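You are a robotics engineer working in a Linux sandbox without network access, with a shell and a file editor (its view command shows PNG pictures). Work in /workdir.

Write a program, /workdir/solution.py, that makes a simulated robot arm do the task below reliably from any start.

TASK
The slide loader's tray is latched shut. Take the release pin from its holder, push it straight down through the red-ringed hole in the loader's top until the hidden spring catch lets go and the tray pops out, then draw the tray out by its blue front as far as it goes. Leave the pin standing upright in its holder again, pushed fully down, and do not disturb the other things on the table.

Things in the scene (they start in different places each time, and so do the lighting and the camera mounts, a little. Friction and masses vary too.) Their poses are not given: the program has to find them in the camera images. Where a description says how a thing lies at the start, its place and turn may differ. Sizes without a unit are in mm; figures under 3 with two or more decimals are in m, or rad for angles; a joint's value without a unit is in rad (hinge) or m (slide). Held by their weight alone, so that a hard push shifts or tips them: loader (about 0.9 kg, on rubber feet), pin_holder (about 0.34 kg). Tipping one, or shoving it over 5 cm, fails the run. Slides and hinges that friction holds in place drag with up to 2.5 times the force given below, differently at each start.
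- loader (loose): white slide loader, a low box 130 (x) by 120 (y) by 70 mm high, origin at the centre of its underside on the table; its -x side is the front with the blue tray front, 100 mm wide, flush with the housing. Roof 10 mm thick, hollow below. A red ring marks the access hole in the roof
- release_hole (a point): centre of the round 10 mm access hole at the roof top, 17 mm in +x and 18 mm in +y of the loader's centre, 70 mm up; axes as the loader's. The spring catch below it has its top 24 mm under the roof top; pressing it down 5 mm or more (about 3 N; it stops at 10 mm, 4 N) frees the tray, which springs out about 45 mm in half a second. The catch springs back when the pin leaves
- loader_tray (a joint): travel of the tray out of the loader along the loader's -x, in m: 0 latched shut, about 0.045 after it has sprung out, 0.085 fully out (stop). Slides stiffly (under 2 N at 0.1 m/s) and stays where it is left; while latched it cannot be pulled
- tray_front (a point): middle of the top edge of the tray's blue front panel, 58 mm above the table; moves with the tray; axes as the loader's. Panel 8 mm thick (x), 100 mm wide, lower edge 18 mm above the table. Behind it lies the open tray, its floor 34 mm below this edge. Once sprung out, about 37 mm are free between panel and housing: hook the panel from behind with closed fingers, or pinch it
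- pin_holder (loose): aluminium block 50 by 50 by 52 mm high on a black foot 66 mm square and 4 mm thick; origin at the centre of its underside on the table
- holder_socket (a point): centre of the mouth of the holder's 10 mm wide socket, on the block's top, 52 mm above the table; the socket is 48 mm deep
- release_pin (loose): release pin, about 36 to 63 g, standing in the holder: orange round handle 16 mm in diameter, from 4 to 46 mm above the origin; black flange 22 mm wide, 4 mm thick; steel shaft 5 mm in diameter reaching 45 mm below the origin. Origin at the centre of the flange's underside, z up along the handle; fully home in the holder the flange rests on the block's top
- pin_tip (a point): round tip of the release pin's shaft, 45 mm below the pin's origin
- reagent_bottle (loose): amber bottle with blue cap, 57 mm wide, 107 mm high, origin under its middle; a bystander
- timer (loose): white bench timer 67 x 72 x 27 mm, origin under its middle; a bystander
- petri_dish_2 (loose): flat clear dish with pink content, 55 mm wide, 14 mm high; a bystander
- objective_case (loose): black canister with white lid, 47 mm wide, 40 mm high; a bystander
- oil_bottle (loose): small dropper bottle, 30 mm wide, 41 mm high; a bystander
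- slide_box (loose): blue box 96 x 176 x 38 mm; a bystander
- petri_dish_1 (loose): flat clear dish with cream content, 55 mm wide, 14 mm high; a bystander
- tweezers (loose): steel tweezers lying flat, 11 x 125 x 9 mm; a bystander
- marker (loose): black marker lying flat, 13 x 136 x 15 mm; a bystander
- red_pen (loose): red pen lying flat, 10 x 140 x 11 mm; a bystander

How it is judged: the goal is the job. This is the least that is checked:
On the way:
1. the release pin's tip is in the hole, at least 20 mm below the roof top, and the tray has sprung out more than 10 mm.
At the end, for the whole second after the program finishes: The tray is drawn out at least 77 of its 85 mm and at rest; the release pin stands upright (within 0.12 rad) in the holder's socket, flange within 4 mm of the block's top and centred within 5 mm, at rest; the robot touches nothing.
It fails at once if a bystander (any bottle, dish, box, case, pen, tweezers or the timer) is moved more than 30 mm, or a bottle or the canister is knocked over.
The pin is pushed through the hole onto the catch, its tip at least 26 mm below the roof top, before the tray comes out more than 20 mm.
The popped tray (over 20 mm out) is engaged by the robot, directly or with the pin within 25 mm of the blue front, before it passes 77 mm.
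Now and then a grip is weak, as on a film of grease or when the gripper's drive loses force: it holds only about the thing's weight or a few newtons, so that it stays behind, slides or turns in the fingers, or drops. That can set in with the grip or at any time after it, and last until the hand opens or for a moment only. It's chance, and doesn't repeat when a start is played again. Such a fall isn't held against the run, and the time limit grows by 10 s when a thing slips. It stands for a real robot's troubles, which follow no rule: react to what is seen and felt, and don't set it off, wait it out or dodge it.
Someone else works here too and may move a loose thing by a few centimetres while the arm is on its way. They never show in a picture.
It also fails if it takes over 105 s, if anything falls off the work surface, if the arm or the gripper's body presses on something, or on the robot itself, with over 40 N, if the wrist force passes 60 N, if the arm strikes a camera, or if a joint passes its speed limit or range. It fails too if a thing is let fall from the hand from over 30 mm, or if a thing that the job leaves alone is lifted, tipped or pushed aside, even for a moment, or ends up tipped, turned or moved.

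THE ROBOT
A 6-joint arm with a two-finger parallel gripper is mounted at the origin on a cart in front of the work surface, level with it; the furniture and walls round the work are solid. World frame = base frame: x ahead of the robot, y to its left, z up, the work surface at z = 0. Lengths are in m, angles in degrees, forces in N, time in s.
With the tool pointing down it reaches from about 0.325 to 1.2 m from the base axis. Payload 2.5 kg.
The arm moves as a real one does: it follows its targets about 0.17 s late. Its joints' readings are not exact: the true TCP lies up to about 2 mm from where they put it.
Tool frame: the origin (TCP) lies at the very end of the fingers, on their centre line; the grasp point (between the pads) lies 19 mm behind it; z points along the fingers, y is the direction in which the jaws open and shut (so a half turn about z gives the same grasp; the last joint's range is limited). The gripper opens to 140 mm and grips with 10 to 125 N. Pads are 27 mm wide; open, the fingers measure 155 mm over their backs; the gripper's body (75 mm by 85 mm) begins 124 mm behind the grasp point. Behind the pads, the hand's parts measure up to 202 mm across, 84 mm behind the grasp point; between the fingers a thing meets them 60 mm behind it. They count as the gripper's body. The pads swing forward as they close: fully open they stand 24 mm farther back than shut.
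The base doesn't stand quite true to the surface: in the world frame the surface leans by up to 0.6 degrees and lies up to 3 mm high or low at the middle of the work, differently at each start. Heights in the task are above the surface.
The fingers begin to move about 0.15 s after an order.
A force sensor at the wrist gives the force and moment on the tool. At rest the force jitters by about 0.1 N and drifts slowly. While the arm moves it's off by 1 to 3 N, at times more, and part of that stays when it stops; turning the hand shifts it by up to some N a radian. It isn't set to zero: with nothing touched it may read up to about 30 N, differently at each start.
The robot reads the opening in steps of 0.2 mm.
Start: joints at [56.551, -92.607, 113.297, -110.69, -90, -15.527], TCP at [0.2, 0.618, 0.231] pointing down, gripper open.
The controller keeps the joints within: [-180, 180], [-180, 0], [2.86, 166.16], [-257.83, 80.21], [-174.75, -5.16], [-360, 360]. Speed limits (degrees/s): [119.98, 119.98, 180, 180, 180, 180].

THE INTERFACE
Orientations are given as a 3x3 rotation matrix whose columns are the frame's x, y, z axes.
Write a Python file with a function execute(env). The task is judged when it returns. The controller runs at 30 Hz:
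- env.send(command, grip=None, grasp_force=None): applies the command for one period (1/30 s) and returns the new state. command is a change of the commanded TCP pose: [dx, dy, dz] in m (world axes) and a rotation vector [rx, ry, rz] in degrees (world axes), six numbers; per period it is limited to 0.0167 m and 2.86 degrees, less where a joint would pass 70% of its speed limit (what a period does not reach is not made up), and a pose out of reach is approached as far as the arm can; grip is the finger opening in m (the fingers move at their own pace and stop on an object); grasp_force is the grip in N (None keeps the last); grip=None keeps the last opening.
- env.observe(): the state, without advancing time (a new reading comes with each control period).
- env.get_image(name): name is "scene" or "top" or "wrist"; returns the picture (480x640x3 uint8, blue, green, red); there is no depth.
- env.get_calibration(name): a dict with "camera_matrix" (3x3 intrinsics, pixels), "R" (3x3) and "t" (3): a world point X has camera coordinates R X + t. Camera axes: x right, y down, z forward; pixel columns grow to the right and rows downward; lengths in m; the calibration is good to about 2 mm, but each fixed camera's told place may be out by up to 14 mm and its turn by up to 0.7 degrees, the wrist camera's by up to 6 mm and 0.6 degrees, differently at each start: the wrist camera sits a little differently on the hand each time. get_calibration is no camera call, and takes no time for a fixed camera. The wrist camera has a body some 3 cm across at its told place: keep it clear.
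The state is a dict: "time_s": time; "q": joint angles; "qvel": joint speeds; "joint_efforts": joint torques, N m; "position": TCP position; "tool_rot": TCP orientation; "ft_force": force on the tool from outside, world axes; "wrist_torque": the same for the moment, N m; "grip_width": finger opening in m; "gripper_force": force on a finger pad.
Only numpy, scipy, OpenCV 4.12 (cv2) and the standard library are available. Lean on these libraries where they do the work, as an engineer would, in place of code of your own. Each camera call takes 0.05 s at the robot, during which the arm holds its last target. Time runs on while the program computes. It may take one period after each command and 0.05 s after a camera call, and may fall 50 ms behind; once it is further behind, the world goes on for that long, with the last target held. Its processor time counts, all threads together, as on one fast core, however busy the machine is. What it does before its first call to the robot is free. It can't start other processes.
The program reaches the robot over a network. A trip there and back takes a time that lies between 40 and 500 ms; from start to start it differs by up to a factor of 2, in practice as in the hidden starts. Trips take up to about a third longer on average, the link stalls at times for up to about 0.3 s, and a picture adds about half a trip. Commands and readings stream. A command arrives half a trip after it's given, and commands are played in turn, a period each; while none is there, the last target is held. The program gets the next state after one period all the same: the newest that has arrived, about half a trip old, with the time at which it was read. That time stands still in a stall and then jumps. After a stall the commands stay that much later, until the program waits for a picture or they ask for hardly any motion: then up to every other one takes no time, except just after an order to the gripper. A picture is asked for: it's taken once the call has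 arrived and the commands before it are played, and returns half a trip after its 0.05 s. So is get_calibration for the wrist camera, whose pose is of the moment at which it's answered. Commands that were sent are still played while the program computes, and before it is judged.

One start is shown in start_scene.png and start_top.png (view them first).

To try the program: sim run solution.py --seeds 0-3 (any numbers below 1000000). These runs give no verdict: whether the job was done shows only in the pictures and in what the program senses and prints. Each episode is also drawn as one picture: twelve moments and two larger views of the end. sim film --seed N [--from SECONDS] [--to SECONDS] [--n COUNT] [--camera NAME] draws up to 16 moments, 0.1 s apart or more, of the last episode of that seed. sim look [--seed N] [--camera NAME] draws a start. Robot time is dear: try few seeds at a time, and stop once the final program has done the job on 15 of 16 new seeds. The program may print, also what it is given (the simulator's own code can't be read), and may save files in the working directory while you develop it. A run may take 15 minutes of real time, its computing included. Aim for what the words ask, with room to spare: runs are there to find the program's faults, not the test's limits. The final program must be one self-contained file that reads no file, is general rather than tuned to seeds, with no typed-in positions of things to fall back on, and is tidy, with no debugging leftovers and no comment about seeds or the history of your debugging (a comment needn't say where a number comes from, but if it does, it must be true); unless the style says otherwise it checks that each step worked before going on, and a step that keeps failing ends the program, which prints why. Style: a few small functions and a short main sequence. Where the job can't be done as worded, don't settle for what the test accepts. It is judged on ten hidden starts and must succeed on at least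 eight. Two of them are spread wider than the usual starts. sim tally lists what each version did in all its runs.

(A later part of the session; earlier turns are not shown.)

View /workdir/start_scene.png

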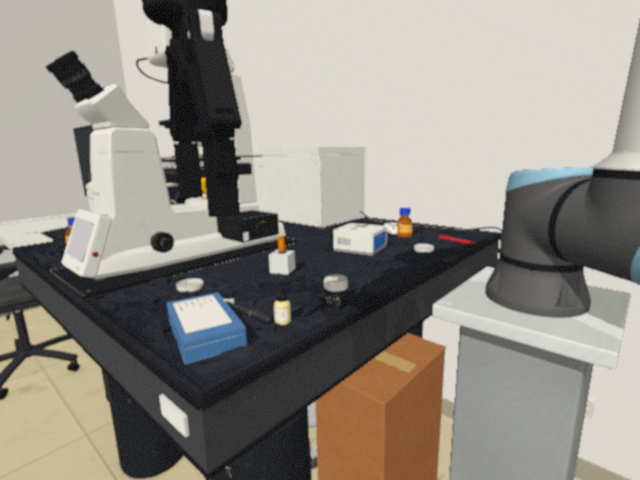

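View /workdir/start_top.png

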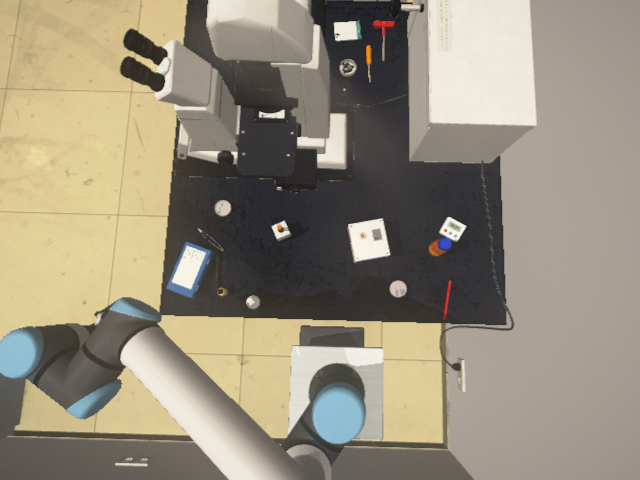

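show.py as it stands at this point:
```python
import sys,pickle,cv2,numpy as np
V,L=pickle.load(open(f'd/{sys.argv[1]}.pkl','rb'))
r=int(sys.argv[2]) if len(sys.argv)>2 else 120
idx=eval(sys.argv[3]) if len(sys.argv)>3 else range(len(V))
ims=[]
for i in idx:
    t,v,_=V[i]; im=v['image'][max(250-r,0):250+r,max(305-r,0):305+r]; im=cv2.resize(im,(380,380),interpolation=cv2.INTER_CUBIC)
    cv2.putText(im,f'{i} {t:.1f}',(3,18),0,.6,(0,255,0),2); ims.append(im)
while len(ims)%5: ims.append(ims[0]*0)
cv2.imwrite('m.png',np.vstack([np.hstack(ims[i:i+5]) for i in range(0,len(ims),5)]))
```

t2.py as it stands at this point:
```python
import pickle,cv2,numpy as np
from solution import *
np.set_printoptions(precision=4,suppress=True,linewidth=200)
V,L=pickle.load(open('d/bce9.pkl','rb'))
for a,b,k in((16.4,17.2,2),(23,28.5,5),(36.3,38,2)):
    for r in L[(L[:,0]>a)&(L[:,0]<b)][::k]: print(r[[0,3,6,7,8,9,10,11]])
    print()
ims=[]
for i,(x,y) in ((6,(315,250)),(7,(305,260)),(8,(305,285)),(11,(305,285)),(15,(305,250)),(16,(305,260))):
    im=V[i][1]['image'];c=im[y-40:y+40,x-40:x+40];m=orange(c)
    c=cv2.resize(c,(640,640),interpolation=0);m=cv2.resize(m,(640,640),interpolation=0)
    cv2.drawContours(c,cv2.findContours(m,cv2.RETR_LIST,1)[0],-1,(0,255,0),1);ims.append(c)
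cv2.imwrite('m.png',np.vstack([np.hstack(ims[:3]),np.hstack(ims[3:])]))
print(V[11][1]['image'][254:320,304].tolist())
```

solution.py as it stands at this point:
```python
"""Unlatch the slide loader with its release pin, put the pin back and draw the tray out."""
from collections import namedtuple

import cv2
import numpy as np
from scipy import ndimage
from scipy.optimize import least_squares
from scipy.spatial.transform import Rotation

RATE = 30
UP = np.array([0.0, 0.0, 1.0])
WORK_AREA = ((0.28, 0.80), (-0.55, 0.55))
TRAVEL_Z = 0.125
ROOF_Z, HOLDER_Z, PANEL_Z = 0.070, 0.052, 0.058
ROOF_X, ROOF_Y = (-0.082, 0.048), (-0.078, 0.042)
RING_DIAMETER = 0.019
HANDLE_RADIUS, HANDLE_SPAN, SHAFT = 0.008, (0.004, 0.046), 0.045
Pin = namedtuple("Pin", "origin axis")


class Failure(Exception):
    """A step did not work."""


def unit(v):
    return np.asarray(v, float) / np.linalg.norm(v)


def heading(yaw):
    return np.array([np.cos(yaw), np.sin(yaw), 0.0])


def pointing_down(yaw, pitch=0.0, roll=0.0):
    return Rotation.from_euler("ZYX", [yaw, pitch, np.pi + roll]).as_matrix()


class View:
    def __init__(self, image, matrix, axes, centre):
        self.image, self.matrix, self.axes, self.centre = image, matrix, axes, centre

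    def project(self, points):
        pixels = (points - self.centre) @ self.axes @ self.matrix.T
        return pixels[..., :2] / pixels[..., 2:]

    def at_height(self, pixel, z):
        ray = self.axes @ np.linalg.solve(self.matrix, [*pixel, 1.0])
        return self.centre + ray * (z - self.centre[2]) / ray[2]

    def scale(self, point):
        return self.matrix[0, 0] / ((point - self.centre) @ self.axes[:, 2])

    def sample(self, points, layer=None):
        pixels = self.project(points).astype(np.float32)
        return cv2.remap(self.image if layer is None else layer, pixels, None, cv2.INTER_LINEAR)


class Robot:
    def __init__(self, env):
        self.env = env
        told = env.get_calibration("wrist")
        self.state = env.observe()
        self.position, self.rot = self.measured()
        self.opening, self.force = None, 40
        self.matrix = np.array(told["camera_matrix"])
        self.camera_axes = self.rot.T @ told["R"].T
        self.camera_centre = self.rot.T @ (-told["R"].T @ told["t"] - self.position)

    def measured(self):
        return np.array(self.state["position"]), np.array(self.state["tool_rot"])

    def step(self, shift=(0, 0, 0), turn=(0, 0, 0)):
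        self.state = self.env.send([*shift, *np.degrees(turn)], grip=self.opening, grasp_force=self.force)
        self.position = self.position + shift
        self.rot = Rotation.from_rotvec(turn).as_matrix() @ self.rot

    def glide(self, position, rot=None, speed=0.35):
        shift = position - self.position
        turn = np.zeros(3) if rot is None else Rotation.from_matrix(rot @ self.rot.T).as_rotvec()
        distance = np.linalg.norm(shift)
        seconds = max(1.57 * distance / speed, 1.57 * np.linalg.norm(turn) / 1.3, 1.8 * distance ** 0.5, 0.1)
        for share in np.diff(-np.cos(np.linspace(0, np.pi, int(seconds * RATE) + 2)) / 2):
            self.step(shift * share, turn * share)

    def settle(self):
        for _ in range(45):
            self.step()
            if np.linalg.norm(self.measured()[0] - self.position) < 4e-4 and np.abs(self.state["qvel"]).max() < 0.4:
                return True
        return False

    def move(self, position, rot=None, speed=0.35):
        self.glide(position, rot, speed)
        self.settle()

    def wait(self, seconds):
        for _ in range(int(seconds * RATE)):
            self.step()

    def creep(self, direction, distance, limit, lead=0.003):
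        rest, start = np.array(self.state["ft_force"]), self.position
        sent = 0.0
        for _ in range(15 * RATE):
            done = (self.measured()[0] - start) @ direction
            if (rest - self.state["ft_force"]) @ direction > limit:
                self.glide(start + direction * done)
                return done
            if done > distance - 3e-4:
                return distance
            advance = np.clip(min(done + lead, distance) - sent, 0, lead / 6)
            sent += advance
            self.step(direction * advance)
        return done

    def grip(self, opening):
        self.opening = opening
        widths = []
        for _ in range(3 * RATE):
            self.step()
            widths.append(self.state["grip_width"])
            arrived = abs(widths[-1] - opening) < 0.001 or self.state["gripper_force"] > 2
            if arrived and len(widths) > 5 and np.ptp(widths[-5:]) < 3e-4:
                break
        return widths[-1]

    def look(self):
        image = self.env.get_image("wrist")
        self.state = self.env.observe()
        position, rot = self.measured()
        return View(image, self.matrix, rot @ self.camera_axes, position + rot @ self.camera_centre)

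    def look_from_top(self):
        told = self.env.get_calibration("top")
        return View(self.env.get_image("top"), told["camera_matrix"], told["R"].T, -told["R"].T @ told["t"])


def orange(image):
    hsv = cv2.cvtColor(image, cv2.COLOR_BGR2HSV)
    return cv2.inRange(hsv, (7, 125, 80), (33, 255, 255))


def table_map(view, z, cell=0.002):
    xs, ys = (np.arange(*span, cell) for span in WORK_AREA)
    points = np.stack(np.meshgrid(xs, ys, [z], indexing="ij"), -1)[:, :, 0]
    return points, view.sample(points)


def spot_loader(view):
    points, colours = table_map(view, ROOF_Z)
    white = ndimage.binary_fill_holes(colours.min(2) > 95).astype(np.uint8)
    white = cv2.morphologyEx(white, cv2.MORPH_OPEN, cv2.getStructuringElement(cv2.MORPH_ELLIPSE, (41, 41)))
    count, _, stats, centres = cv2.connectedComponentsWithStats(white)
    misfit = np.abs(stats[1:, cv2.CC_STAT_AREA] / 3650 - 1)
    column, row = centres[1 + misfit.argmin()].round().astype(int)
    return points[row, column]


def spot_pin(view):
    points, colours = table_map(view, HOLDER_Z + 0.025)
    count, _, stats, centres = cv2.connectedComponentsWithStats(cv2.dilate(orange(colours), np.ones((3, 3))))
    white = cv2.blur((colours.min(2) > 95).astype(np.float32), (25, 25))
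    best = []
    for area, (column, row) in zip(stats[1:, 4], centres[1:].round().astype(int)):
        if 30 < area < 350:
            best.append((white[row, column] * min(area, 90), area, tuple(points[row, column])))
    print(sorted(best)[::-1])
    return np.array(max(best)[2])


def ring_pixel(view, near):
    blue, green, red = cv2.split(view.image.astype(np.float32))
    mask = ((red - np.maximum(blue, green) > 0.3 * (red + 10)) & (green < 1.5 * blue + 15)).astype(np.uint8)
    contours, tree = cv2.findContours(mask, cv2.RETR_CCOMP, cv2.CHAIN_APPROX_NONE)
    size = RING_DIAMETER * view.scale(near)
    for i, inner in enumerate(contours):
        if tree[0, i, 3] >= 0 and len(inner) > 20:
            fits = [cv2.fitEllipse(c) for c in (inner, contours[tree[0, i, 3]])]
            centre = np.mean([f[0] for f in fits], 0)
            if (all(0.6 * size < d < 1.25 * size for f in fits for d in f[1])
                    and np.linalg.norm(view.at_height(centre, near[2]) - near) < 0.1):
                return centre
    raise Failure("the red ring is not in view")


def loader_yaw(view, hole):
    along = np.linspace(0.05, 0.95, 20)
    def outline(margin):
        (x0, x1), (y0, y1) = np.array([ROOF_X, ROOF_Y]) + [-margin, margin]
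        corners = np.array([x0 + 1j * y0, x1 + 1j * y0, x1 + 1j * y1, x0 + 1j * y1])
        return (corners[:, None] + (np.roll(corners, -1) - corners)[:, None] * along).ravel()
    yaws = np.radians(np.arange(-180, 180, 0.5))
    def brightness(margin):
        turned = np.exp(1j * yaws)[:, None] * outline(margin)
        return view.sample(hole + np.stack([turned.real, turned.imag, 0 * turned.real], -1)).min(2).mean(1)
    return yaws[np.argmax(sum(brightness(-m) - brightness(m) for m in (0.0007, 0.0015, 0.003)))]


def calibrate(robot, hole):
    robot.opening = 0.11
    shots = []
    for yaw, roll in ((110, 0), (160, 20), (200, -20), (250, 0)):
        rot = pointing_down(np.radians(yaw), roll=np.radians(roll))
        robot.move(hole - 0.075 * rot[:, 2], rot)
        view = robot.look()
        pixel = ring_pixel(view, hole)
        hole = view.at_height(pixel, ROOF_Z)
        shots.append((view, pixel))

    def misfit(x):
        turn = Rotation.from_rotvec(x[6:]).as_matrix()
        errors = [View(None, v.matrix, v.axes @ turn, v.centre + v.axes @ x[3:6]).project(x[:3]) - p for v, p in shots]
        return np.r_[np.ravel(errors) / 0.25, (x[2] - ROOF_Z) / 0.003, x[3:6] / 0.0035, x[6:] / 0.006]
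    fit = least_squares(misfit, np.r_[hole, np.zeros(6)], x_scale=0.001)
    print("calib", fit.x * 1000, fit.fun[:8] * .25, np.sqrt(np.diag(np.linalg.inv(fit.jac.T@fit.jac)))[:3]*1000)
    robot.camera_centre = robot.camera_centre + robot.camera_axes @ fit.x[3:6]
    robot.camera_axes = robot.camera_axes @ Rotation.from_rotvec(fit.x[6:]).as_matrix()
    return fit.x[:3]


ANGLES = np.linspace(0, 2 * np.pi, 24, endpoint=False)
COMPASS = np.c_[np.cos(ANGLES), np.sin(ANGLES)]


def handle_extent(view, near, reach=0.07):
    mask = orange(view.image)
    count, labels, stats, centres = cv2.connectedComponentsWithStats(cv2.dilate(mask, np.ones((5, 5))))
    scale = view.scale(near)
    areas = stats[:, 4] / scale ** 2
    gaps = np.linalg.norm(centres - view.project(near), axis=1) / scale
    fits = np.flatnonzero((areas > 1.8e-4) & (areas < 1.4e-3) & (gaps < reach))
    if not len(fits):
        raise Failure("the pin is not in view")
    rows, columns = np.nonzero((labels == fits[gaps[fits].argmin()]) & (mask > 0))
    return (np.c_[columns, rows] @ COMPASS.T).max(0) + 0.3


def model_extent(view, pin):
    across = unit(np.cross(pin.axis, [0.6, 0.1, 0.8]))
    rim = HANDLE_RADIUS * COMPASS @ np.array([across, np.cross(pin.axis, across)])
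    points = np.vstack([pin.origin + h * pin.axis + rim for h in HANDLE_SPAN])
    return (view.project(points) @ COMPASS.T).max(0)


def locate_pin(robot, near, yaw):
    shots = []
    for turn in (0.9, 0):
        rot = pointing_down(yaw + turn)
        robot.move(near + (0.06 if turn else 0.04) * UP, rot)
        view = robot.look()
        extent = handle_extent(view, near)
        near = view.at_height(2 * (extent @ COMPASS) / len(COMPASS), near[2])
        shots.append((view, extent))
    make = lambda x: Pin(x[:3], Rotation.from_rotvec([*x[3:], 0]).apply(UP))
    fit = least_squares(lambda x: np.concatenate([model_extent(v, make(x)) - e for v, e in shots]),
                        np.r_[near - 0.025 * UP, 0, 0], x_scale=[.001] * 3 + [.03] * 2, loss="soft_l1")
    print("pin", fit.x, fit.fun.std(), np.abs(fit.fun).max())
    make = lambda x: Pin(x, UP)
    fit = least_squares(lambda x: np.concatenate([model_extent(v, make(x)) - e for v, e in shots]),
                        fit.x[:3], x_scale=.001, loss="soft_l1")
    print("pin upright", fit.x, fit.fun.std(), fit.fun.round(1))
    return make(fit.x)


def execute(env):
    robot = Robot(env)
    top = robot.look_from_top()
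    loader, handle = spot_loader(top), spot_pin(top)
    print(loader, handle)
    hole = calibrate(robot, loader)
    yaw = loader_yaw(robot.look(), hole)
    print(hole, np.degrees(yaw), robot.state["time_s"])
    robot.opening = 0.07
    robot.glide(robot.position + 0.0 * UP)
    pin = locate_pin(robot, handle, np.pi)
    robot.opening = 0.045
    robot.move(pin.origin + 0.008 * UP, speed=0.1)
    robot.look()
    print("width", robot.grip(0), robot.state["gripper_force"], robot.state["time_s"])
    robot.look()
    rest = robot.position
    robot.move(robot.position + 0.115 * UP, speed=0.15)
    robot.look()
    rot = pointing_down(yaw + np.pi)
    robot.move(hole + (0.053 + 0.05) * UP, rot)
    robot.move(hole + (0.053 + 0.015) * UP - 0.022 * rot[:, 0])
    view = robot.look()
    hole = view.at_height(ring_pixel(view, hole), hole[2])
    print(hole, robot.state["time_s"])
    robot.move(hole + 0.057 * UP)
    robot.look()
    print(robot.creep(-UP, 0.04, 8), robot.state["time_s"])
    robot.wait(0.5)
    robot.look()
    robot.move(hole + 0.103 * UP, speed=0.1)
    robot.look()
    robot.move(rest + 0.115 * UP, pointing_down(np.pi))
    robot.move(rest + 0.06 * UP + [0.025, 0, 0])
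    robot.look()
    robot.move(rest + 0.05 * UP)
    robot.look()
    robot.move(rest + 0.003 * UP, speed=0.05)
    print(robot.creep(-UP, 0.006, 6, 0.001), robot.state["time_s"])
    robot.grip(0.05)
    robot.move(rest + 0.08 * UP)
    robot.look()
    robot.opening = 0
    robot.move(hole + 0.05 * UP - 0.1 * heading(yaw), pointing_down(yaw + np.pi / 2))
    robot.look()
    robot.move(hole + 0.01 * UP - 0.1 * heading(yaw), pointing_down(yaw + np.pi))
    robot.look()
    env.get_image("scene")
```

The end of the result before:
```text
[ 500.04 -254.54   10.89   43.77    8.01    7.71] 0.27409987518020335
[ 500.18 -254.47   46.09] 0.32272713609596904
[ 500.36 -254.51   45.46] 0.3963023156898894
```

```bash
cd /workdir; cat > solution.py <<'E'
"""Unlatch the slide loader with its release pin, put the pin back and draw the tray out.

The top camera gives rough places. The wrist camera, calibrated on the loader's red ring, measures
each thing again just before it is touched, and every contact is made under force control.
Lengths are in m, angles in rad, forces in N.
"""
from collections import namedtuple
from dataclasses import dataclass

import cv2
import numpy as np
from scipy import ndimage
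from scipy.optimize import least_squares
from scipy.spatial.transform import Rotation

RATE = 30
GRIP_FORCE = 30
UP = np.array([0.0, 0.0, 1.0])
WORK_AREA = ((0.28, 0.80), (-0.55, 0.55))
FURNITURE_X = 0.72                      # the microscope and the cabinet stand beyond this line
CLEAR_Z = 0.125                         # above everything loose on the table
FACING_ROBOT = np.pi                    # tool yaw that keeps the wrist camera away from the furniture

ROOF_Z, HOLDER_Z, PANEL_Z = 0.070, 0.052, 0.058
ROOF_X, ROOF_Y = (-0.082, 0.048), (-0.078, 0.042)       # roof edges, from the hole
RING_DIAMETER = 0.019
RELEASE_DEPTH, CATCH_STOP_DEPTH = 0.029, 0.034
PANEL_THICKNESS, FULL_TRAVEL = 0.008, 0.085
SHAFT, HANDLE_MIDDLE, HANDLE_RADIUS = 0.045, 0.025, 0.0078
FINGER_THICKNESS, PAD_HALF_WIDTH = 0.0075, 0.0135
MAX_LEAN = np.radians(47)

ANGLES = np.linspace(0, 2 * np.pi, 24, endpoint=False)
COMPASS = np.c_[np.cos(ANGLES), np.sin(ANGLES)]

Pin = namedtuple("Pin", "origin axis")


class Failure(Exception):
    """A step did not work."""


class PinLost(Failure):
    """The pin is no longer in the fingers."""


def heading(yaw):
    return np.array([np.cos(yaw), np.sin(yaw), 0.0])


def tool_axes(yaw, lean=0.0, roll=0.0):
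    """Tool pointing down with its x along `yaw`; `lean` tips the wrist that way, `roll` sideways."""
    return Rotation.from_euler("ZYX", [yaw, lean, np.pi + roll]).as_matrix()


def tilt_of(axis):
    return np.arccos(np.clip(axis[2], -1, 1))


def retry(tries, step, *args):
    for left in reversed(range(tries)):
        try:
            return step(*args)
        except Failure as reason:
            if not left or isinstance(reason, PinLost):
                raise
            print(f"Trying again: {reason}")


# ---------------------------------------------------------------- robot and cameras

@dataclass
class View:
    """A picture with the pose of the camera that took it."""
    image: np.ndarray
    matrix: np.ndarray
    axes: np.ndarray
    centre: np.ndarray

    def project(self, points):
        pixels = (points - self.centre) @ self.axes @ self.matrix.T
        return pixels[..., :2] / pixels[..., 2:]

    def at_height(self, pixel, z):
        ray = self.axes @ np.linalg.solve(self.matrix, [*pixel, 1.0])
        return self.centre + ray * (z - self.centre[2]) / ray[2]

    def scale(self, point):
        """Pixels per metre at the point."""
        return self.matrix[0, 0] / ((point - self.centre) @ self.axes[:, 2])

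    def sample(self, grid):
        """Colours at a 2-D grid of world points."""
        return cv2.remap(self.image, self.project(grid).astype(np.float32), None, cv2.INTER_LINEAR)


class Robot:
    """Keeps the commanded pose (`position`, `angles` as for tool_axes) and the wrist camera's mount."""

    def __init__(self, env):
        self.env = env
        told = env.get_calibration("wrist")
        self.state = env.observe()
        self.position, axes = self.measured()
        self.angles = Rotation.from_matrix(axes @ tool_axes(0).T).as_euler("ZYX")
        self.opening = None
        self.matrix = told["camera_matrix"]
        self.camera_axes = axes.T @ told["R"].T
        self.camera_centre = axes.T @ (-told["R"].T @ told["t"] - self.position)

    def measured(self):
        return np.array(self.state["position"]), np.array(self.state["tool_rot"])

    def step(self, shift=(0, 0, 0), turn=(0, 0, 0)):
        change = Rotation.from_matrix(tool_axes(*self.angles + turn) @ tool_axes(*self.angles).T)
        self.state = self.env.send([*shift, *change.as_rotvec(degrees=True)], self.opening, GRIP_FORCE)
        self.position, self.angles = self.position + shift, self.angles + turn

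    def wait(self, seconds):
        for _ in range(round(seconds * RATE)):
            self.step()

    def glide(self, position, angles=None, speed=0.35):
        """Send a smooth straight move, without waiting for the arm to get there."""
        shift, turn = position - self.position, np.zeros(3)
        if angles is not None:
            yaw = (angles[0] + 1.2) % (2 * np.pi) - 1.2     # keeps the last joint in its range
            turn = np.array([yaw, *angles[1:], 0, 0][:3]) - self.angles
        distance = np.linalg.norm(shift)
        seconds = max(np.pi / 2 * distance / speed, 1.2 * np.linalg.norm(turn), 1.8 * np.sqrt(distance))
        for share in np.diff(-np.cos(np.linspace(0, np.pi, int(seconds * RATE) + 2)) / 2):
            self.step(shift * share, turn * share)

    def settle(self):
        for _ in range(2 * RATE):
            self.step()
            if np.linalg.norm(self.measured()[0] - self.position) < 5e-4 and np.abs(self.state["qvel"]).max() < 0.4:
                return
        if np.linalg.norm(self.measured()[0] - self.position) > 0.003:
            self.position = self.measured()[0]
            raise Failure("the arm did not reach its target")

    def move(self, position, angles=None, speed=0.35):
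        self.glide(position, angles, speed)
        self.settle()

    def rise(self, z):
        self.glide(self.position + max(z - self.position[2], 0) * UP, speed=0.2)

    def creep(self, direction, legs, limit=6.0):
        """Advance through legs of (distance, lead); stop and return True once the force passes the limit.

        The target never runs more than the lead ahead of the last reading, which bounds the force
        of a contact whatever the network's delay.
        """
        rest, start = np.array(self.state["ft_force"]), self.position
        ends, leads = np.transpose(legs)
        for _ in range(15 * RATE):
            done = (self.measured()[0] - start) @ direction
            sent = (self.position - start) @ direction
            if (rest - self.state["ft_force"]) @ direction > limit:
                self.step(direction * (done - sent - 4e-4))
                return True
            if done > ends[-1] - 4e-4:
                return False
            lead = leads[min(np.searchsorted(ends, sent), len(legs) - 1)]
            self.step(direction * np.clip(min(done + lead, ends[-1]) - sent, 0, lead / 7))
        raise Failure("the arm makes no headway")

    def grip(self, opening):
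        """Move the fingers and wait until they stand still; returns their opening."""
        self.opening = opening
        widths = [self.state["grip_width"]]
        while len(widths) < 2 * RATE:
            self.step()
            widths.append(self.state["grip_width"])
            begun = abs(widths[-1] - widths[0]) > 0.003 or abs(widths[-1] - opening) < 0.002
            if begun and len(widths) > 10 and np.ptp(widths[-7:]) < 3e-4:
                break
        return widths[-1]

    def look(self):
        image = self.env.get_image("wrist")
        self.state = self.env.observe()
        position, axes = self.measured()
        return View(image, self.matrix, axes @ self.camera_axes, position + axes @ self.camera_centre)

    def look_from_top(self):
        told = self.env.get_calibration("top")
        return View(self.env.get_image("top"), told["camera_matrix"], told["R"].T, -told["R"].T @ told["t"])


# ---------------------------------------------------------------- finding things in pictures

def orange(image):
    hsv = cv2.cvtColor(image, cv2.COLOR_BGR2HSV)
    overexposed = cv2.inRange(hsv, (7, 140, 235), (33, 255, 255))
    return cv2.inRange(hsv, (7, 125, 60), (20, 255, 255)) | overexposed


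def plane_grid(xs, ys, z):
    return np.stack(np.meshgrid(xs, ys, [z], indexing="ij"), -1)[:, :, 0]


def table_map(view, z):
    """The work area at height z in 2 mm cells: their places and their colours."""
    grid = plane_grid(*(np.arange(*span, 0.002) for span in WORK_AREA), z)
    return grid, view.sample(grid)


def blobs(mask, grid):
    """Areas (in cells) and places of a map's connected patches."""
    _, _, stats, centres = cv2.connectedComponentsWithStats(mask)
    columns, rows = centres[1:].round().astype(int).T
    return stats[1:, cv2.CC_STAT_AREA], grid[rows, columns]


def spot_loader(top):
    """Rough place of the white patch that has the size of the loader's roof."""
    grid, colours = table_map(top, ROOF_Z)
    white = ndimage.binary_fill_holes(colours.min(2) > 95).astype(np.uint8)
    wide = cv2.morphologyEx(white, cv2.MORPH_OPEN, cv2.getStructuringElement(cv2.MORPH_ELLIPSE, (43, 43)))
    areas, places = blobs(wide, grid)
    misfit = np.abs(areas * 0.002 ** 2 / (np.ptp(ROOF_X) * np.ptp(ROOF_Y)) - 1)
    if not np.any(misfit < 0.5):
        raise Failure("the top camera does not show the loader")
    return places[misfit.argmin()]


def spot_pin(top):
    """Rough place of the small orange patch that has the bright holder round it."""
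    grid, colours = table_map(top, HOLDER_Z + HANDLE_MIDDLE)
    areas, places = blobs(cv2.dilate(orange(colours), np.ones((3, 3))), grid)
    white = grid[colours.min(2) > 95]
    scores = [min(area, 90) * min(np.sum(np.linalg.norm(white - place, axis=1) < 0.03), 300) * (area < 350)
              for area, place in zip(areas, places)]
    if max(scores, default=0) < 3000:
        raise Failure("the top camera does not show the pin in its holder")
    return places[np.argmax(scores)]


def spot_clutter(top, loader, holder):
    """Points on the tops of the bystanders: all are taken as 42 mm high but the amber bottle."""
    grid, colours = table_map(top, 0.042)
    areas, places = blobs(orange(colours), grid)
    points = grid[::4, ::4][colours[::4, ::4].max(2) > 130]
    for place, radius in ((loader, 0.11), (holder, 0.06)):
        points = points[np.linalg.norm((points - place)[:, :2], axis=1) > radius]
    for bottle in places[areas > 200]:
        points[np.linalg.norm(points - bottle, axis=1) < 0.06, 2] = 0.11
    return points


def ring_pixel(view, near):
    """Centre of the red ring, which must show whole and at its right size."""
    blue, green, red = cv2.split(view.image.astype(np.float32))
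    mask = (red - np.maximum(blue, green) > 0.25 * (red + 10)) & (green < 1.5 * blue + 15)
    contours, tree = cv2.findContours(mask.astype(np.uint8), cv2.RETR_CCOMP, cv2.CHAIN_APPROX_NONE)
    size = RING_DIAMETER * view.scale(near)
    for i, inner in enumerate(contours):
        if tree[0, i, 3] >= 0 and len(inner) > 20:
            ellipses = [cv2.fitEllipse(edge) for edge in (inner, contours[tree[0, i, 3]])]
            centre = np.mean([e[0] for e in ellipses], 0)
            sized = all(0.6 * size < diameter < 1.3 * size for e in ellipses for diameter in e[1])
            if sized and np.linalg.norm(view.at_height(centre, near[2]) - near) < 0.12:
                return centre
    raise Failure("the red ring is not in view")


def roof_yaw(view, hole):
    """The turn about the hole at which the roof's outline is brightest inside and darkest outside."""
    yaws = np.radians(np.arange(-180, 180, 0.5))

    def brightness(margin):
        (x0, x1), (y0, y1) = np.array([ROOF_X, ROOF_Y]) + [-margin, margin]
        corners = np.array([x0 + 1j * y0, x1 + 1j * y0, x1 + 1j * y1, x0 + 1j * y1])
        outline = np.outer(np.exp(1j * yaws), np.linspace(corners, np.roll(corners, -1), 12))
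        return view.sample(hole + np.dstack([outline.real, outline.imag, 0 * outline.real]))[..., 2].mean(1)

    return yaws[np.argmax(sum(brightness(-m) - brightness(m) for m in (0.001, 0.003)))]


def tray_travel(view, scene):
    """How far the top edge of the blue panel stands out from the housing."""
    out = np.arange(0, 0.11, 0.0005)
    grid = scene.tray_point(out[:, None, None], np.linspace(-0.04, 0.04, 17)[None, :, None])
    blue, _, red = cv2.split(view.sample(grid).astype(np.float32))
    bands, count = ndimage.label(((blue > red + 45) & (blue > 1.5 * red)).mean(1) > 0.3)
    if not count:
        return 0.0
    inner, outer = out[bands == 1][[0, -1]]
    camera_out = (scene.tray_point(0) - view.centre) @ heading(scene.yaw)
    return outer if camera_out < outer else inner + PANEL_THICKNESS


def socket_place(view, near):
    """Centre of the dark 10 mm disc that has the bright top of the holder all round it."""
    def best(centre, reach, cell):
        span = np.arange(-reach, reach, cell)
        places = (centre + plane_grid(span, span, 0)).reshape(-1, 3)
        inner, outer, top = (view.sample(places[:, None] + radius * np.c_[COMPASS, np.zeros(24)])[..., 2] + 10.0
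                             for radius in (0.0035, 0.0068, 0.018))
        contrast = np.sort(np.log(outer / inner), 1)
        score = contrast[:, :16].mean(1) * (np.sort(top, 1)[:, 2] > 85)
        good = score > max(0.85 * score.max(), 0.08)
        good &= np.linalg.norm(places - places[score.argmax()], axis=1) < 0.003
        if not good.any():
            raise Failure("the holder's socket is not in view")
        return places[good].mean(0)

    return best(best(near, 0.06, 0.0018), 0.004, 0.00025)


def handles(view, near, reach):
    """Outlines, as extents along COMPASS, of the handle-sized orange patches, the nearest first."""
    mask = cv2.morphologyEx(orange(view.image), cv2.MORPH_OPEN, np.ones((3, 3)))
    _, labels, stats, centres = cv2.connectedComponentsWithStats(cv2.dilate(mask, np.ones((5, 5))))
    areas = stats[:, cv2.CC_STAT_AREA] / view.scale(near) ** 2
    gaps = np.linalg.norm(centres - view.project(near), axis=1) / view.scale(near)
    found = [i for i in gaps.argsort() if 2e-4 < areas[i] < 1.6e-3 and gaps[i] < reach]
    return [(np.argwhere((labels == i) & (mask > 0))[:, ::-1] @ COMPASS.T).max(0) + 0.5 for i in found]


def outline_centre(outline):
    return 2 * outline @ COMPASS / len(COMPASS)


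def handle_outline(view, pin):
    """The outline that the handle of this pin would have. Seen end on, a dark band hides its foot."""
    sight = (pin.origin - view.centre) / np.linalg.norm(pin.origin - view.centre)
    across = np.cross(pin.axis, sight + 1e-6)
    across /= np.linalg.norm(across)
    rim = HANDLE_RADIUS * COMPASS @ np.array([across, np.cross(pin.axis, across)])
    foot = np.interp(abs(sight @ pin.axis), (0.5, 0.9), (0.005, 0.0105))
    points = np.vstack([pin.origin + height * pin.axis + rim for height in (foot, 0.0445)])
    return (view.project(points) @ COMPASS.T).max(0)


def shaft_contrast(view, pin):
    """How much the place where this pin's shaft would be differs from its surroundings."""
    side = np.cross(pin.axis, UP)
    line = pin.origin - np.linspace(0.012, SHAFT - 0.004, 12)[:, None] * pin.axis
    left, middle, right = view.sample(np.array([line + s * side for s in (-0.006, 0, 0.006)])).mean(2)
    return np.median(np.minimum(abs(middle - left), abs(middle - right)))


def fit_pin(shots, middle):
    """The pin's pose from (view, outline) pairs, and the misfit in pixels."""
    def pin_at(x):
        axis = Rotation.from_rotvec([x[3], x[4], 0]).apply(UP)
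        return Pin(x[:3] - HANDLE_MIDDLE * axis, axis)

    def misfit(x):
        return np.concatenate([handle_outline(view, pin_at(x)) - outline for view, outline in shots])

    fits = [least_squares(misfit, np.r_[middle, turn], x_scale=[1] * 3 + [50] * 2, max_nfev=15, ftol=1e-3)
            for turn in ([0, 0], *1.5 * COMPASS[::6])]
    fit = min(fits, key=lambda f: f.cost)
    pin = pin_at(fit.x)
    if tilt_of(pin.axis) > 1.1:
        flipped = Pin(pin.origin + 2 * HANDLE_MIDDLE * pin.axis, -pin.axis)
        pin = max(pin, flipped, key=lambda p: sum(shaft_contrast(view, p) for view, _ in shots))
    return pin, np.sqrt(np.mean(fit.fun ** 2))


# ---------------------------------------------------------------- what is known of the table

@dataclass
class Scene:
    hole: np.ndarray
    socket: np.ndarray
    clutter: np.ndarray
    yaw: float = 0.0
    travel: float = 0.0

    def tray_point(self, out, across=0.0):
        """A point at the height of the panel's top, `out` in front of the housing."""
        return (self.hole + (ROOF_X[0] - out) * heading(self.yaw) + (PANEL_Z - ROOF_Z) * UP
                + (np.mean(ROOF_Y) + across) * heading(self.yaw + np.pi / 2))

    def see_loader(self, view):
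        self.hole = view.at_height(ring_pixel(view, self.hole), self.hole[2])
        self.yaw = roof_yaw(view, self.hole)

    @property
    def popped(self):
        return self.travel > 0.02

    def is_home(self, pin):
        return tilt_of(pin.axis) < 0.12 and abs(pin.origin[2] - self.socket[2]) < 0.008


def calibrate(robot, scene):
    """Sight the ring from four sides and solve for its place and for the camera's true mount."""
    robot.opening = 0.12
    shots = []
    for yaw, roll in np.radians([(110, 0), (160, 20), (200, -20), (250, 0)]):
        robot.move(scene.hole - 0.075 * tool_axes(yaw, 0, roll)[:, 2], (yaw, 0, roll))
        view = robot.look()
        shots.append((view, ring_pixel(view, scene.hole)))
        scene.hole = view.at_height(shots[-1][1], ROOF_Z)

    def corrected(view, x):
        axes = view.axes @ Rotation.from_rotvec(x[6:]).as_matrix()
        return View(view.image, view.matrix, axes, view.centre + view.axes @ x[3:6])

    def misfit(x):
        pixels = [corrected(view, x).project(x[:3]) - pixel for view, pixel in shots]
        return np.r_[np.ravel(pixels) / 0.3, (x[2] - ROOF_Z) / 0.003, x[3:6] / 0.0035, x[6:] / 0.006]

    fit = least_squares(misfit, np.r_[scene.hole, np.zeros(6)], x_scale=0.001)
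    if fit.cost > 20:
        raise Failure("the sightings of the ring disagree")
    mount = corrected(View(None, None, robot.camera_axes, robot.camera_centre), fit.x)
    robot.camera_axes, robot.camera_centre = mount.axes, mount.centre
    scene.hole = fit.x[:3]
    scene.socket[2] = scene.hole[2] + HOLDER_Z - ROOF_Z
    scene.see_loader(corrected(shots[-1][0], fit.x))


def survey(robot):
    top = robot.look_from_top()
    loader, holder = spot_loader(top), spot_pin(top)
    scene = Scene(loader, holder, spot_clutter(top, loader, holder))
    retry(3, calibrate, robot, scene)
    return scene


def measure_pin(robot, near, height):
    """The pin's pose, from two sides."""
    robot.opening = 0.09
    robot.rise(height)
    shots = []
    for yaw in (FACING_ROBOT + 1.0, FACING_ROBOT):
        robot.move(np.r_[near[:2], height], (yaw,))
        view = robot.look()
        outlines = handles(view, near, 0.08)
        if not outlines:
            raise Failure("the pin is not in view")
        shots.append((view, outlines[0]))
        near = view.at_height(outline_centre(outlines[0]), near[2])
    pin, misfit = fit_pin(shots, near)
    if misfit > 1.0:
        raise Failure("the sightings of the pin disagree")
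    return pin, shots


def standing_pin(shots, guess):
    """The upright pin that fits the sightings best, near the height of the guess."""
    def misfit(x):
        errors = [handle_outline(view, Pin(x, UP)) - outline for view, outline in shots]
        return np.r_[np.ravel(errors), (x[2] - guess[2]) / 0.001]

    fit = least_squares(misfit, guess, x_scale=0.001)
    return Pin(fit.x, UP), np.sqrt(np.mean(fit.fun ** 2))


def pin_in_holder(robot, scene):
    pin, shots = measure_pin(robot, scene.socket + HANDLE_MIDDLE * UP, CLEAR_Z)
    pin, misfit = standing_pin(shots, np.r_[pin.origin[:2], scene.socket[2]])
    print("#standing", pin.origin, misfit, scene.socket)
    if misfit > 1.0 or not scene.is_home(pin):
        raise Failure("the pin does not stand in its holder")
    scene.socket = pin.origin
    return pin


# ---------------------------------------------------------------- handling the pin

class Hold:
    """The pin's pose in the tool frame, followed in the wrist pictures."""
    PAD_POINT = np.array([0, 0, -0.019])
    ENDS = np.abs(COMPASS[:, 1]) > 0.6          # sides of the outline that the fingers do not hide

    def __init__(self, robot, pin):
        self.robot = robot
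        position, axes = robot.measured()
        origin, axis = axes.T @ (pin.origin - position) * [1, 0, 1], axes.T @ pin.axis * [1, 0, 1]
        self.pin = Pin(origin, axis / np.linalg.norm(axis))
        self.bias = 0.0
        error = self.error(*self.sight(robot.look()), self.pin)
        print("#bias", error)
        if np.abs(error).max() < 3:
            self.bias = error

    @property
    def lean(self):
        """The tool's lean at which the pin is upright."""
        return np.arctan2(-self.pin.axis[0], -self.pin.axis[2])

    def tcp(self, tip, yaw):
        """Where the TCP must be for the upright pin's tip to be at `tip`."""
        return tip - tool_axes(yaw, self.lean) @ (self.pin.origin - SHAFT * self.pin.axis)

    def sight(self, view):
        local = View(view.image, view.matrix, self.robot.camera_axes, self.robot.camera_centre)
        outlines = handles(local, self.pin.origin + HANDLE_MIDDLE * self.pin.axis, 0.03)
        if not outlines or not 0.012 < self.robot.state["grip_width"] < 0.024:
            raise PinLost("the pin is not in the fingers")
        return local, outlines[0]

    def error(self, view, outline, pin):
        return (handle_outline(view, pin) - outline)[self.ENDS] - self.bias

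    def check(self, view):
        """Follow a slide or a turn in the fingers; returns whether there was one."""
        sighting = self.sight(view)
        print("#check", np.abs(self.error(*sighting, self.pin)).max(), self.robot.state["time_s"])
        if np.abs(self.error(*sighting, self.pin)).max() < 1.3:
            return False
        pivot = self.pin.origin + ((self.PAD_POINT - self.pin.origin) @ self.pin.axis) * self.pin.axis

        def slipped(x):
            turn = Rotation.from_rotvec([0, x[2], 0])
            return Pin(pivot + turn.apply(self.pin.origin - pivot) + [x[0], 0, x[1]], turn.apply(self.pin.axis))

        fit = least_squares(lambda x: np.r_[self.error(*sighting, slipped(x)), x / [0.001, 0.02, 0.1]],
                            np.zeros(3), x_scale=[1, 1, 50])
        self.pin = slipped(fit.x)
        print("#slip", fit.x, fit.cost)
        if fit.cost > 25 or self.pin.origin[2] > 0.05:
            raise PinLost("the pin has slid out of the fingers")
        print(f"The pin slid {1000 * fit.x[1]:.0f} mm and turned {np.degrees(fit.x[2]):.0f} degrees in the fingers.")
        return True


def take_standing(robot, pin):
    robot.opening = 0.05
    robot.move(pin.origin + 0.010 * UP, speed=0.12)
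    robot.grip(0)
    return Hold(robot, pin)


def lift(robot, hold):
    """Raise the pin until its tip clears everything on the table."""
    robot.rise(CLEAR_Z + hold.pin.origin[2] + SHAFT - 0.005)


def sight_opening(robot, hold, place, yaw, see):
    """Hover with the pin behind an opening, so that `see` can find it in a picture."""
    lift(robot, hold)
    for setback in (0.04, 0.085):
        robot.move(np.r_[(place - setback * heading(yaw))[:2], robot.position[2]], (yaw,))
        view = robot.look()
        hold.check(view)
        try:
            return see(view)
        except Failure as reason:
            failure = reason
    raise failure


def enter(robot, hold, mouth, yaw):
    """Lower the tip 10 mm into an opening, feeling round if it lands on the rim; returns the mouth used."""
    robot.move(hold.tcp(mouth + 0.005 * UP, yaw), (yaw, hold.lean), speed=0.15)
    for offset in ([0, 0], [0.004, 0], [-0.004, 0], [0, 0.004], [0, -0.004]):
        aim = mouth + offset[0] * heading(yaw) + offset[1] * heading(yaw + np.pi / 2)
        if hold.check(robot.look()) or any(offset):
            robot.glide(robot.position + 0.003 * UP)
            robot.move(hold.tcp(aim + 0.005 * UP, yaw), (yaw, hold.lean), speed=0.05)
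        if not robot.creep(-UP, [(0.009, 0.002), (0.015, 0.003)]):
            return aim
        robot.move(robot.position + 0.005 * UP)
    raise Failure("the pin does not find the opening")


def unlatch(robot, scene, hold):
    """Push the pin through the hole, a little deeper each time, until the tray is seen to be out."""
    sight_opening(robot, hold, scene.hole, scene.yaw + np.pi, scene.see_loader)
    yaw = scene.yaw + np.pi
    mouth = enter(robot, hold, scene.hole, yaw)
    first = robot.position[2] - hold.tcp(mouth - (RELEASE_DEPTH + 0.002) * UP, yaw)[2]
    for legs in [[(first - 0.003, 0.0035), (first, 0.0015)]] + [[(0.0025, 0.0012)]] * 5:
        bottomed = robot.creep(-UP, legs, limit=8.0)
        robot.wait(0.5)
        view = robot.look()
        scene.travel = tray_travel(view, scene)
        print("#press", bottomed, scene.travel, robot.state["time_s"])
        hold.check(view)
        if scene.popped:
            return
        if bottomed:
            break
    raise Failure("the tray did not spring out")


def stow(robot, scene, hold):
    """Stand the pin in its holder, press it home and let go."""
    scene.socket = sight_opening(robot, hold, scene.socket, FACING_ROBOT, lambda v: socket_place(v, scene.socket))
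    print("#socket", scene.socket)
    yaw = FACING_ROBOT
    mouth = enter(robot, hold, scene.socket, yaw)
    rest = robot.position[2] - hold.tcp(mouth - SHAFT * UP, yaw)[2]
    robot.creep(-UP, [(rest - 0.003, 0.004), (rest + 0.012, 0.0013)])
    short = robot.position[2] - hold.tcp(mouth - SHAFT * UP, yaw)[2]
    print("#short", short)
    if short > 0.008:
        raise Failure("the pin jams in the socket")
    robot.grip(0.045)
    robot.move(np.r_[scene.socket[:2], CLEAR_Z], (yaw,), speed=0.2)
    view = robot.look()
    for outline in handles(view, scene.socket + HANDLE_MIDDLE * UP, 0.02)[:1]:
        pin, misfit = standing_pin([(view, outline)], scene.socket)
        print("#home", pin.origin - scene.socket, misfit)
        if misfit < 1.0 and np.linalg.norm(pin.origin - scene.socket) < 0.005:
            return pin
    raise PinLost("the pin does not stand in its holder")


def release_tray(robot, scene):
    pin = retry(3, pin_in_holder, robot, scene)
    hold = take_standing(robot, pin)
    retry(2, unlatch, robot, scene, hold)
    retry(3, stow, robot, scene, hold)


# ---------------------------------------------------------------- the tray

def sight_tray(robot, scene):
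    """Measure loader and tray from above the gap behind the panel."""
    robot.rise(CLEAR_Z)
    for out in (0.01, 0.06):
        robot.move(np.r_[scene.tray_point(out, -0.03)[:2], CLEAR_Z], (scene.yaw + np.pi / 2,))
        view = robot.look()
        try:
            scene.see_loader(view)
        except Failure:
            continue
        scene.travel = tray_travel(view, scene)
        print("#tray", scene.travel, scene.hole, np.degrees(scene.yaw), robot.state["time_s"])
        if scene.popped:
            return
    raise Failure("the open tray is not in view")


def pull_tray(robot, scene):
    """Hook the panel from behind with closed fingers and pull until the tray meets its stop."""
    outward = -heading(scene.yaw)
    gap = scene.travel - PANEL_THICKNESS
    start = max(gap / 2, gap - 0.018)
    robot.move(scene.tray_point(start) + 0.017 * UP, (scene.yaw + np.pi / 2,))
    if robot.creep(-UP, [(0.021, 0.0035), (0.030, 0.005)]):
        raise Failure("the fingers do not get behind the panel")
    stroke = FULL_TRAVEL - PANEL_THICKNESS - FINGER_THICKNESS - start
    print("#stop", robot.creep(outward, [(stroke - 0.004, 0.007), (stroke + 0.002, 0.0015)], limit=6.5))
    robot.move(robot.position - 0.006 * outward)


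def draw_tray(robot, scene):
    robot.opening = 0
    retry(2, sight_tray, robot, scene)
    for _ in range(3):
        try:
            pull_tray(robot, scene)
        except Failure as reason:
            print(f"Trying again: {reason}")
        retry(2, sight_tray, robot, scene)
        if scene.travel > FULL_TRAVEL - 0.003:
            return
    raise Failure(f"the tray comes out only {1000 * scene.travel:.0f} mm")


def execute(env):
    robot = Robot(env)
    try:
        scene = survey(robot)
        release_tray(robot, scene)
        draw_tray(robot, scene)
        print(f"Done: the pin is back in its holder and the tray is out {1000 * scene.travel:.0f} mm.")
    except Failure as reason:
        print(f"Stopped: {reason}.")
E
cat > t4.py <<'E'
import pickle,cv2,numpy as np,time
from solution import *
np.set_printoptions(precision=4,suppress=True,linewidth=200)
V,L=pickle.load(open('d/bce9.pkl','rb'))
vs=[View(**v) for t,v,m in V]
for i in (10,15):
    t=time.time();print(socket_place(vs[i],np.array([.51,-.24,.048])),time.time()-t)
sc=Scene(np.array([.6187,-.1076,.0675]),None,None)
t=time.time();sc.see_loader(vs[11]);print(sc,time.time()-t)
print([tray_travel(vs[i],sc) for i in (11,12,13,14,18,19)])
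near=np.array([.5006,-.2543,.075])
sh=[(vs[i],handles(vs[i],near,.05)[0]) for i in (6,7)]
t=time.time();print(fit_pin(sh,near),time.time()-t,standing_pin(sh,np.array([.5,-.254,.0495])))
top=vs[0]
for i in list(range(1,7))+list(range(8,26)):
    top.image=cv2.imread(f'pics/look_{i}.png');a,b=spot_loader(top),spot_pin(top);c=spot_clutter(top,a,b);print(i,a,b,top.project(b).round(),len(c),(c[:,2]>.1).sum())
E
python3 t4.py
```

```text
[ 0.5    -0.2534  0.048 ] 0.15192341804504395
[ 0.5    -0.2536  0.048 ] 0.12092471122741699
Scene(hole=array([ 0.6187, -0.1076,  0.0675]), socket=None, clutter=None, yaw=np.float64(-0.32288591161895097), travel=0.0) 0.06525468826293945
[0.0, 0.0, np.float64(0.034), np.float64(0.034), np.float64(0.044), np.float64(0.0455)]
(Pin(origin=array([ 0.4999, -0.2543,  0.0466]), axis=array([ 0.007 , -0.008 ,  0.9999])), np.float64(0.28893646521652505)) 0.369368314743042 (Pin(origin=array([ 0.4997, -0.2546,  0.0482]), axis=array([0., 0., 1.])), np.float64(0.4185313421206038))
1 [0.522 0.03  0.07 ] [ 0.554 -0.338  0.077] [438. 227.] 485 37
2 [ 0.59  -0.108  0.07 ] [ 0.51  -0.252  0.077] [414. 240.] 491 33
3 [ 0.534 -0.05   0.07 ] [ 0.438 -0.312  0.077] [433. 260.] 527 40
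4 [ 0.614 -0.02   0.07 ] [ 0.49  -0.394  0.077] [456. 244.] 363 39
5 [ 0.578 -0.098  0.07 ] [0.374 0.208 0.077] [283. 283.] 530 39
6 [ 0.572 -0.004  0.07 ] [0.514 0.272 0.077] [264. 244.] 384 42
8 [0.516 0.106 0.07 ] [ 0.542 -0.404  0.077] [457. 230.] 328 41
9 [0.592 0.08  0.07 ] [0.448 0.158 0.077] [297. 262.] 510 42
10 [ 0.518 -0.218  0.07 ] [0.494 0.322 0.077] [250. 250.] 434 38
11 [ 0.576 -0.134  0.07 ] [ 0.412 -0.378  0.077] [453. 267.] 490 38
12 [ 0.554 -0.168  0.07 ] [0.38  0.168 0.077] [294. 281.] 453 42
13 [0.516 0.084 0.07 ] [ 0.514 -0.248  0.077] [413. 239.] 439 36
14 [0.534 0.034 0.07 ] [ 0.6   -0.378  0.077] [448. 214.] 495 42
15 [ 0.534 -0.024  0.07 ] [0.53  0.374 0.077] [235. 240.] 423 41
16 [ 0.564 -0.096  0.07 ] [0.418 0.204 0.077] [284. 271.] 513 41
17 [0.54 0.02 0.07] [ 0.498 -0.292  0.077] [426. 243.] 414 39
18 [ 0.684 -0.144  0.07 ] [0.486 0.184 0.077] [289. 251.] 504 39
19 [ 0.616 -0.142  0.07 ] [0.532 0.124 0.077] [306. 238.] 514 44
20 [0.52  0.094 0.07 ] [0.466 0.308 0.077] [254. 258.] 441 37
21 [ 0.654 -0.018  0.07 ] [0.44  0.194 0.077] [287. 264.] 471 35
22 [ 0.572 -0.114  0.07 ] [0.53  0.28  0.077] [262. 240.] 472 38
23 [ 0.48  -0.206  0.07 ] [0.436 0.172 0.077] [293. 265.] 497 39
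24 [ 0.62  -0.098  0.07 ] [ 0.576 -0.294  0.077] [425. 221.] 423 39
25 [ 0.574 -0.052  0.07 ] [ 0.506 -0.392  0.077] [455. 240.] 480 39
```

```bash
cd /workdir; python3 show.py bce9 240 '[13,14,18,19]'; python3 -c "
import pickle
V,L=pickle.load(open('d/bce9.pkl','rb'));print(V[13][1]['image'][60:130:2,290].tolist())"
```

View /workdir/m.png

```text
[[47, 40, 35], [47, 40, 37], [48, 41, 38], [48, 40, 39], [48, 42, 38], [48, 41, 40], [48, 42, 40], [47, 41, 39], [49, 41, 40], [50, 43, 40], [50, 44, 42], [48, 41, 39], [45, 41, 40], [149, 75, 35], [209, 112, 58], [206, 111, 57], [206, 111, 57], [204, 111, 57], [186, 95, 45], [67, 36, 18], [64, 34, 20], [65, 36, 18], [64, 33, 15], [79, 83, 84], [78, 79, 78], [78, 78, 78], [146, 148, 147], [140, 141, 139], [138, 140, 138], [139, 140, 138], [138, 140, 138], [139, 140, 139], [138, 140, 138], [138, 141, 139], [138, 139, 139]]
```

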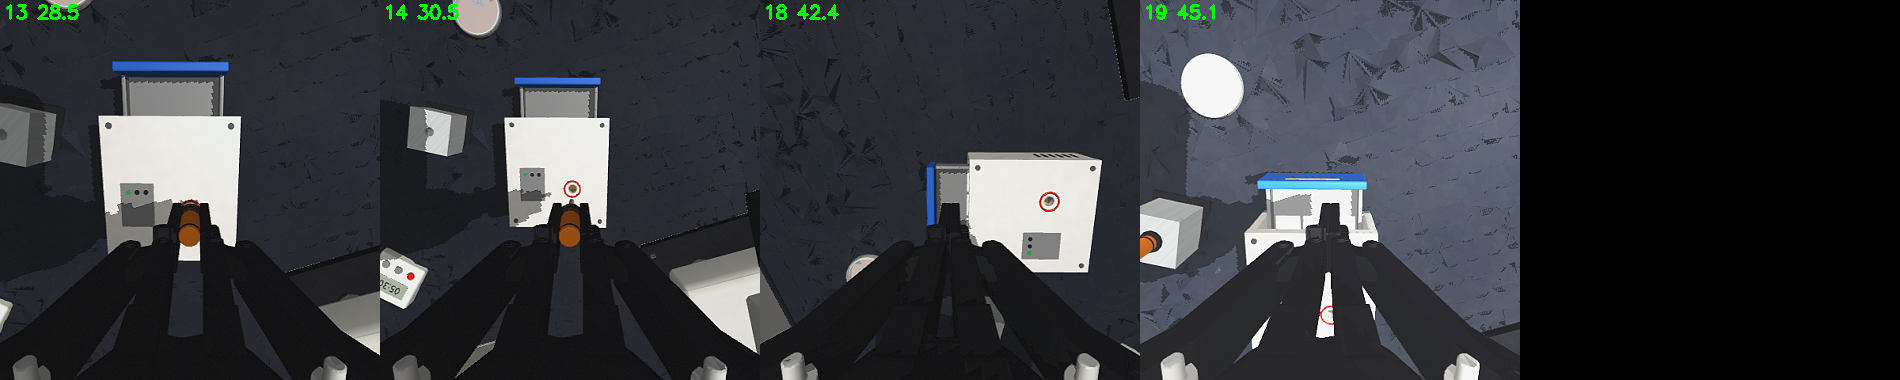

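```bash
cd /workdir; python3 - <<'E'
s=open('solution.py').read()
s=s.replace('''    bands, count = ndimage.label(((blue > red + 45) & (blue > 1.5 * red)).mean(1) > 0.3)
    if not count:
        return 0.0
    inner, outer = out[bands == 1][[0, -1]]
''','''    is_blue = (blue > red + 55) & (blue > 1.5 * red)
    bands, count = ndimage.label(is_blue.mean(1) > 0.3)
    if not count:
        return 0.0
    inner, outer = out[bands == 1 + np.bincount(bands)[1:].argmax()][[0, -1]]
''')
open('solution.py','w').write(s)
E
python3 t4.py | sed -n 4p; cat solution.py hook.py > dev.py; sim run dev.py --seeds 3-6
```

```text
[0.0, 0.0, np.float64(0.043000000000000003), np.float64(0.043000000000000003), np.float64(0.044), np.float64(0.0455)]
seed 3: ran (20.51 s, 0.05 s of it while the program computed)
  peaks (forces smoothed over 0.04 s; joint_speed as a share of its limit): {'wrist_N': 2.74, 'joint_speed': 0.5}; upsets: ['loader was moved 25 mm at 2.6 s']
  printed:
    #standing [ 0.4349 -0.3071  0.0479] 0.4632793098085626 [ 0.436  -0.318   0.0488]
    #bias [-0.7233 -0.5248 -0.5416  0.2793 -0.0425 -0.0581  0.6495  0.0979  0.0191  0.0014 -0.2252 -0.482  -0.6805 -0.6972]
    Stopped: the pin is not in the fingers.
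    dump 4d75
seed 4: ran (24.11 s)
  peaks (forces smoothed over 0.04 s; joint_speed as a share of its limit): {'wrist_N': 0.98, 'joint_speed': 0.46}
  printed:
    Trying again: the pin is not in view
    Trying again: the pin is not in view
    Stopped: the pin is not in view.
    dump d6f7
seed 5: ran (59.33 s, 0.05 s of it while the program computed)
  peaks (forces smoothed over 0.04 s; joint_speed as a share of its limit): {'wrist_N': 14.83, 'joint_speed': 0.46}
  printed:
    #standing [0.3729 0.2014 0.0494] 0.34736163061217523 [0.372  0.2    0.0489]
    #bias [ 0.0233 -0.1648 -0.1412  0.8279  0.3586  0.1693  0.6907 -0.1879 -0.4277 -0.3145 -0.5214 -0.7382 -0.3782 -0.1136]
    #check 1.0 21.2333
    #check 0.5176380902050255 22.65
    #press False 0.0 28.8333
    #check 0.5176380902050255 28.8333
    #press False 0.044 30.6833
    #check 0.7071067811865319 30.6833
    #check 1.0 33.7333
    #socket [0.3733 0.2017 0.0494]
    #check 1.0 35.3083
    #short 0.00035537123157083905
    #home [ 0.0003 -0.0001  0.0001] 0.28382315396154373
    #tray 0.043500000000000004 [ 0.6025 -0.0869  0.0669] -10.0 46.825
    #stop False
    #tray 0.084 [ 0.6008 -0.0867  0.0669] -10.0 57.95
    Done: the pin is back in its holder and the tray is out 84 mm.
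    dump 0a6d
seed 6: ran (56.09 s, 0.06 s of it while the program computed)
  peaks (forces smoothed over 0.04 s; joint_speed as a share of its limit): {'wrist_N': 13.95, 'joint_speed': 0.48}
  printed:
    #standing [0.4894 0.2618 0.0537] 0.4611040981462445 [0.486  0.258  0.0528]
    #bias [-0.9864 -1.378  -1.656  -1.1416 -1.1425 -0.5176 -0.282  -0.2094  0.0833 -0.196  -0.0631 -0.6692 -0.695  -0.7883]
    #check 0.707106781186555 20.1583
    #check 0.7071067811864964 21.575
    #press False 0.0455 27.7917
    #check 1.0 27.7917
    #check 0.707106781186555 30.4417
    #socket [0.4893 0.2615 0.0537]
    #check 0.707106781186555 31.9917
    #short 0.00033934712091521213
    #home [0.0004 0.0004 0.0004] 0.4037143854199831
    #tray 0.0455 [0.5815 0.0067 0.0708] -5.5 43.4667
    #stop False
    #tray 0.08650000000000001 [0.5812 0.0067 0.0708] -5.0 54.7167
    Done: the pin is back in its holder and the tray is out 87 mm.
    dump 234c
seed 3 drawn, picture: /workdir/pics/film_9_3.png
seed 4 drawn, picture: /workdir/pics/film_9_4.png
seed 5 drawn, picture: /workdir/pics/film_9_5.png
seed 6 drawn, picture: /workdir/pics/film_9_6.png
4 run
```

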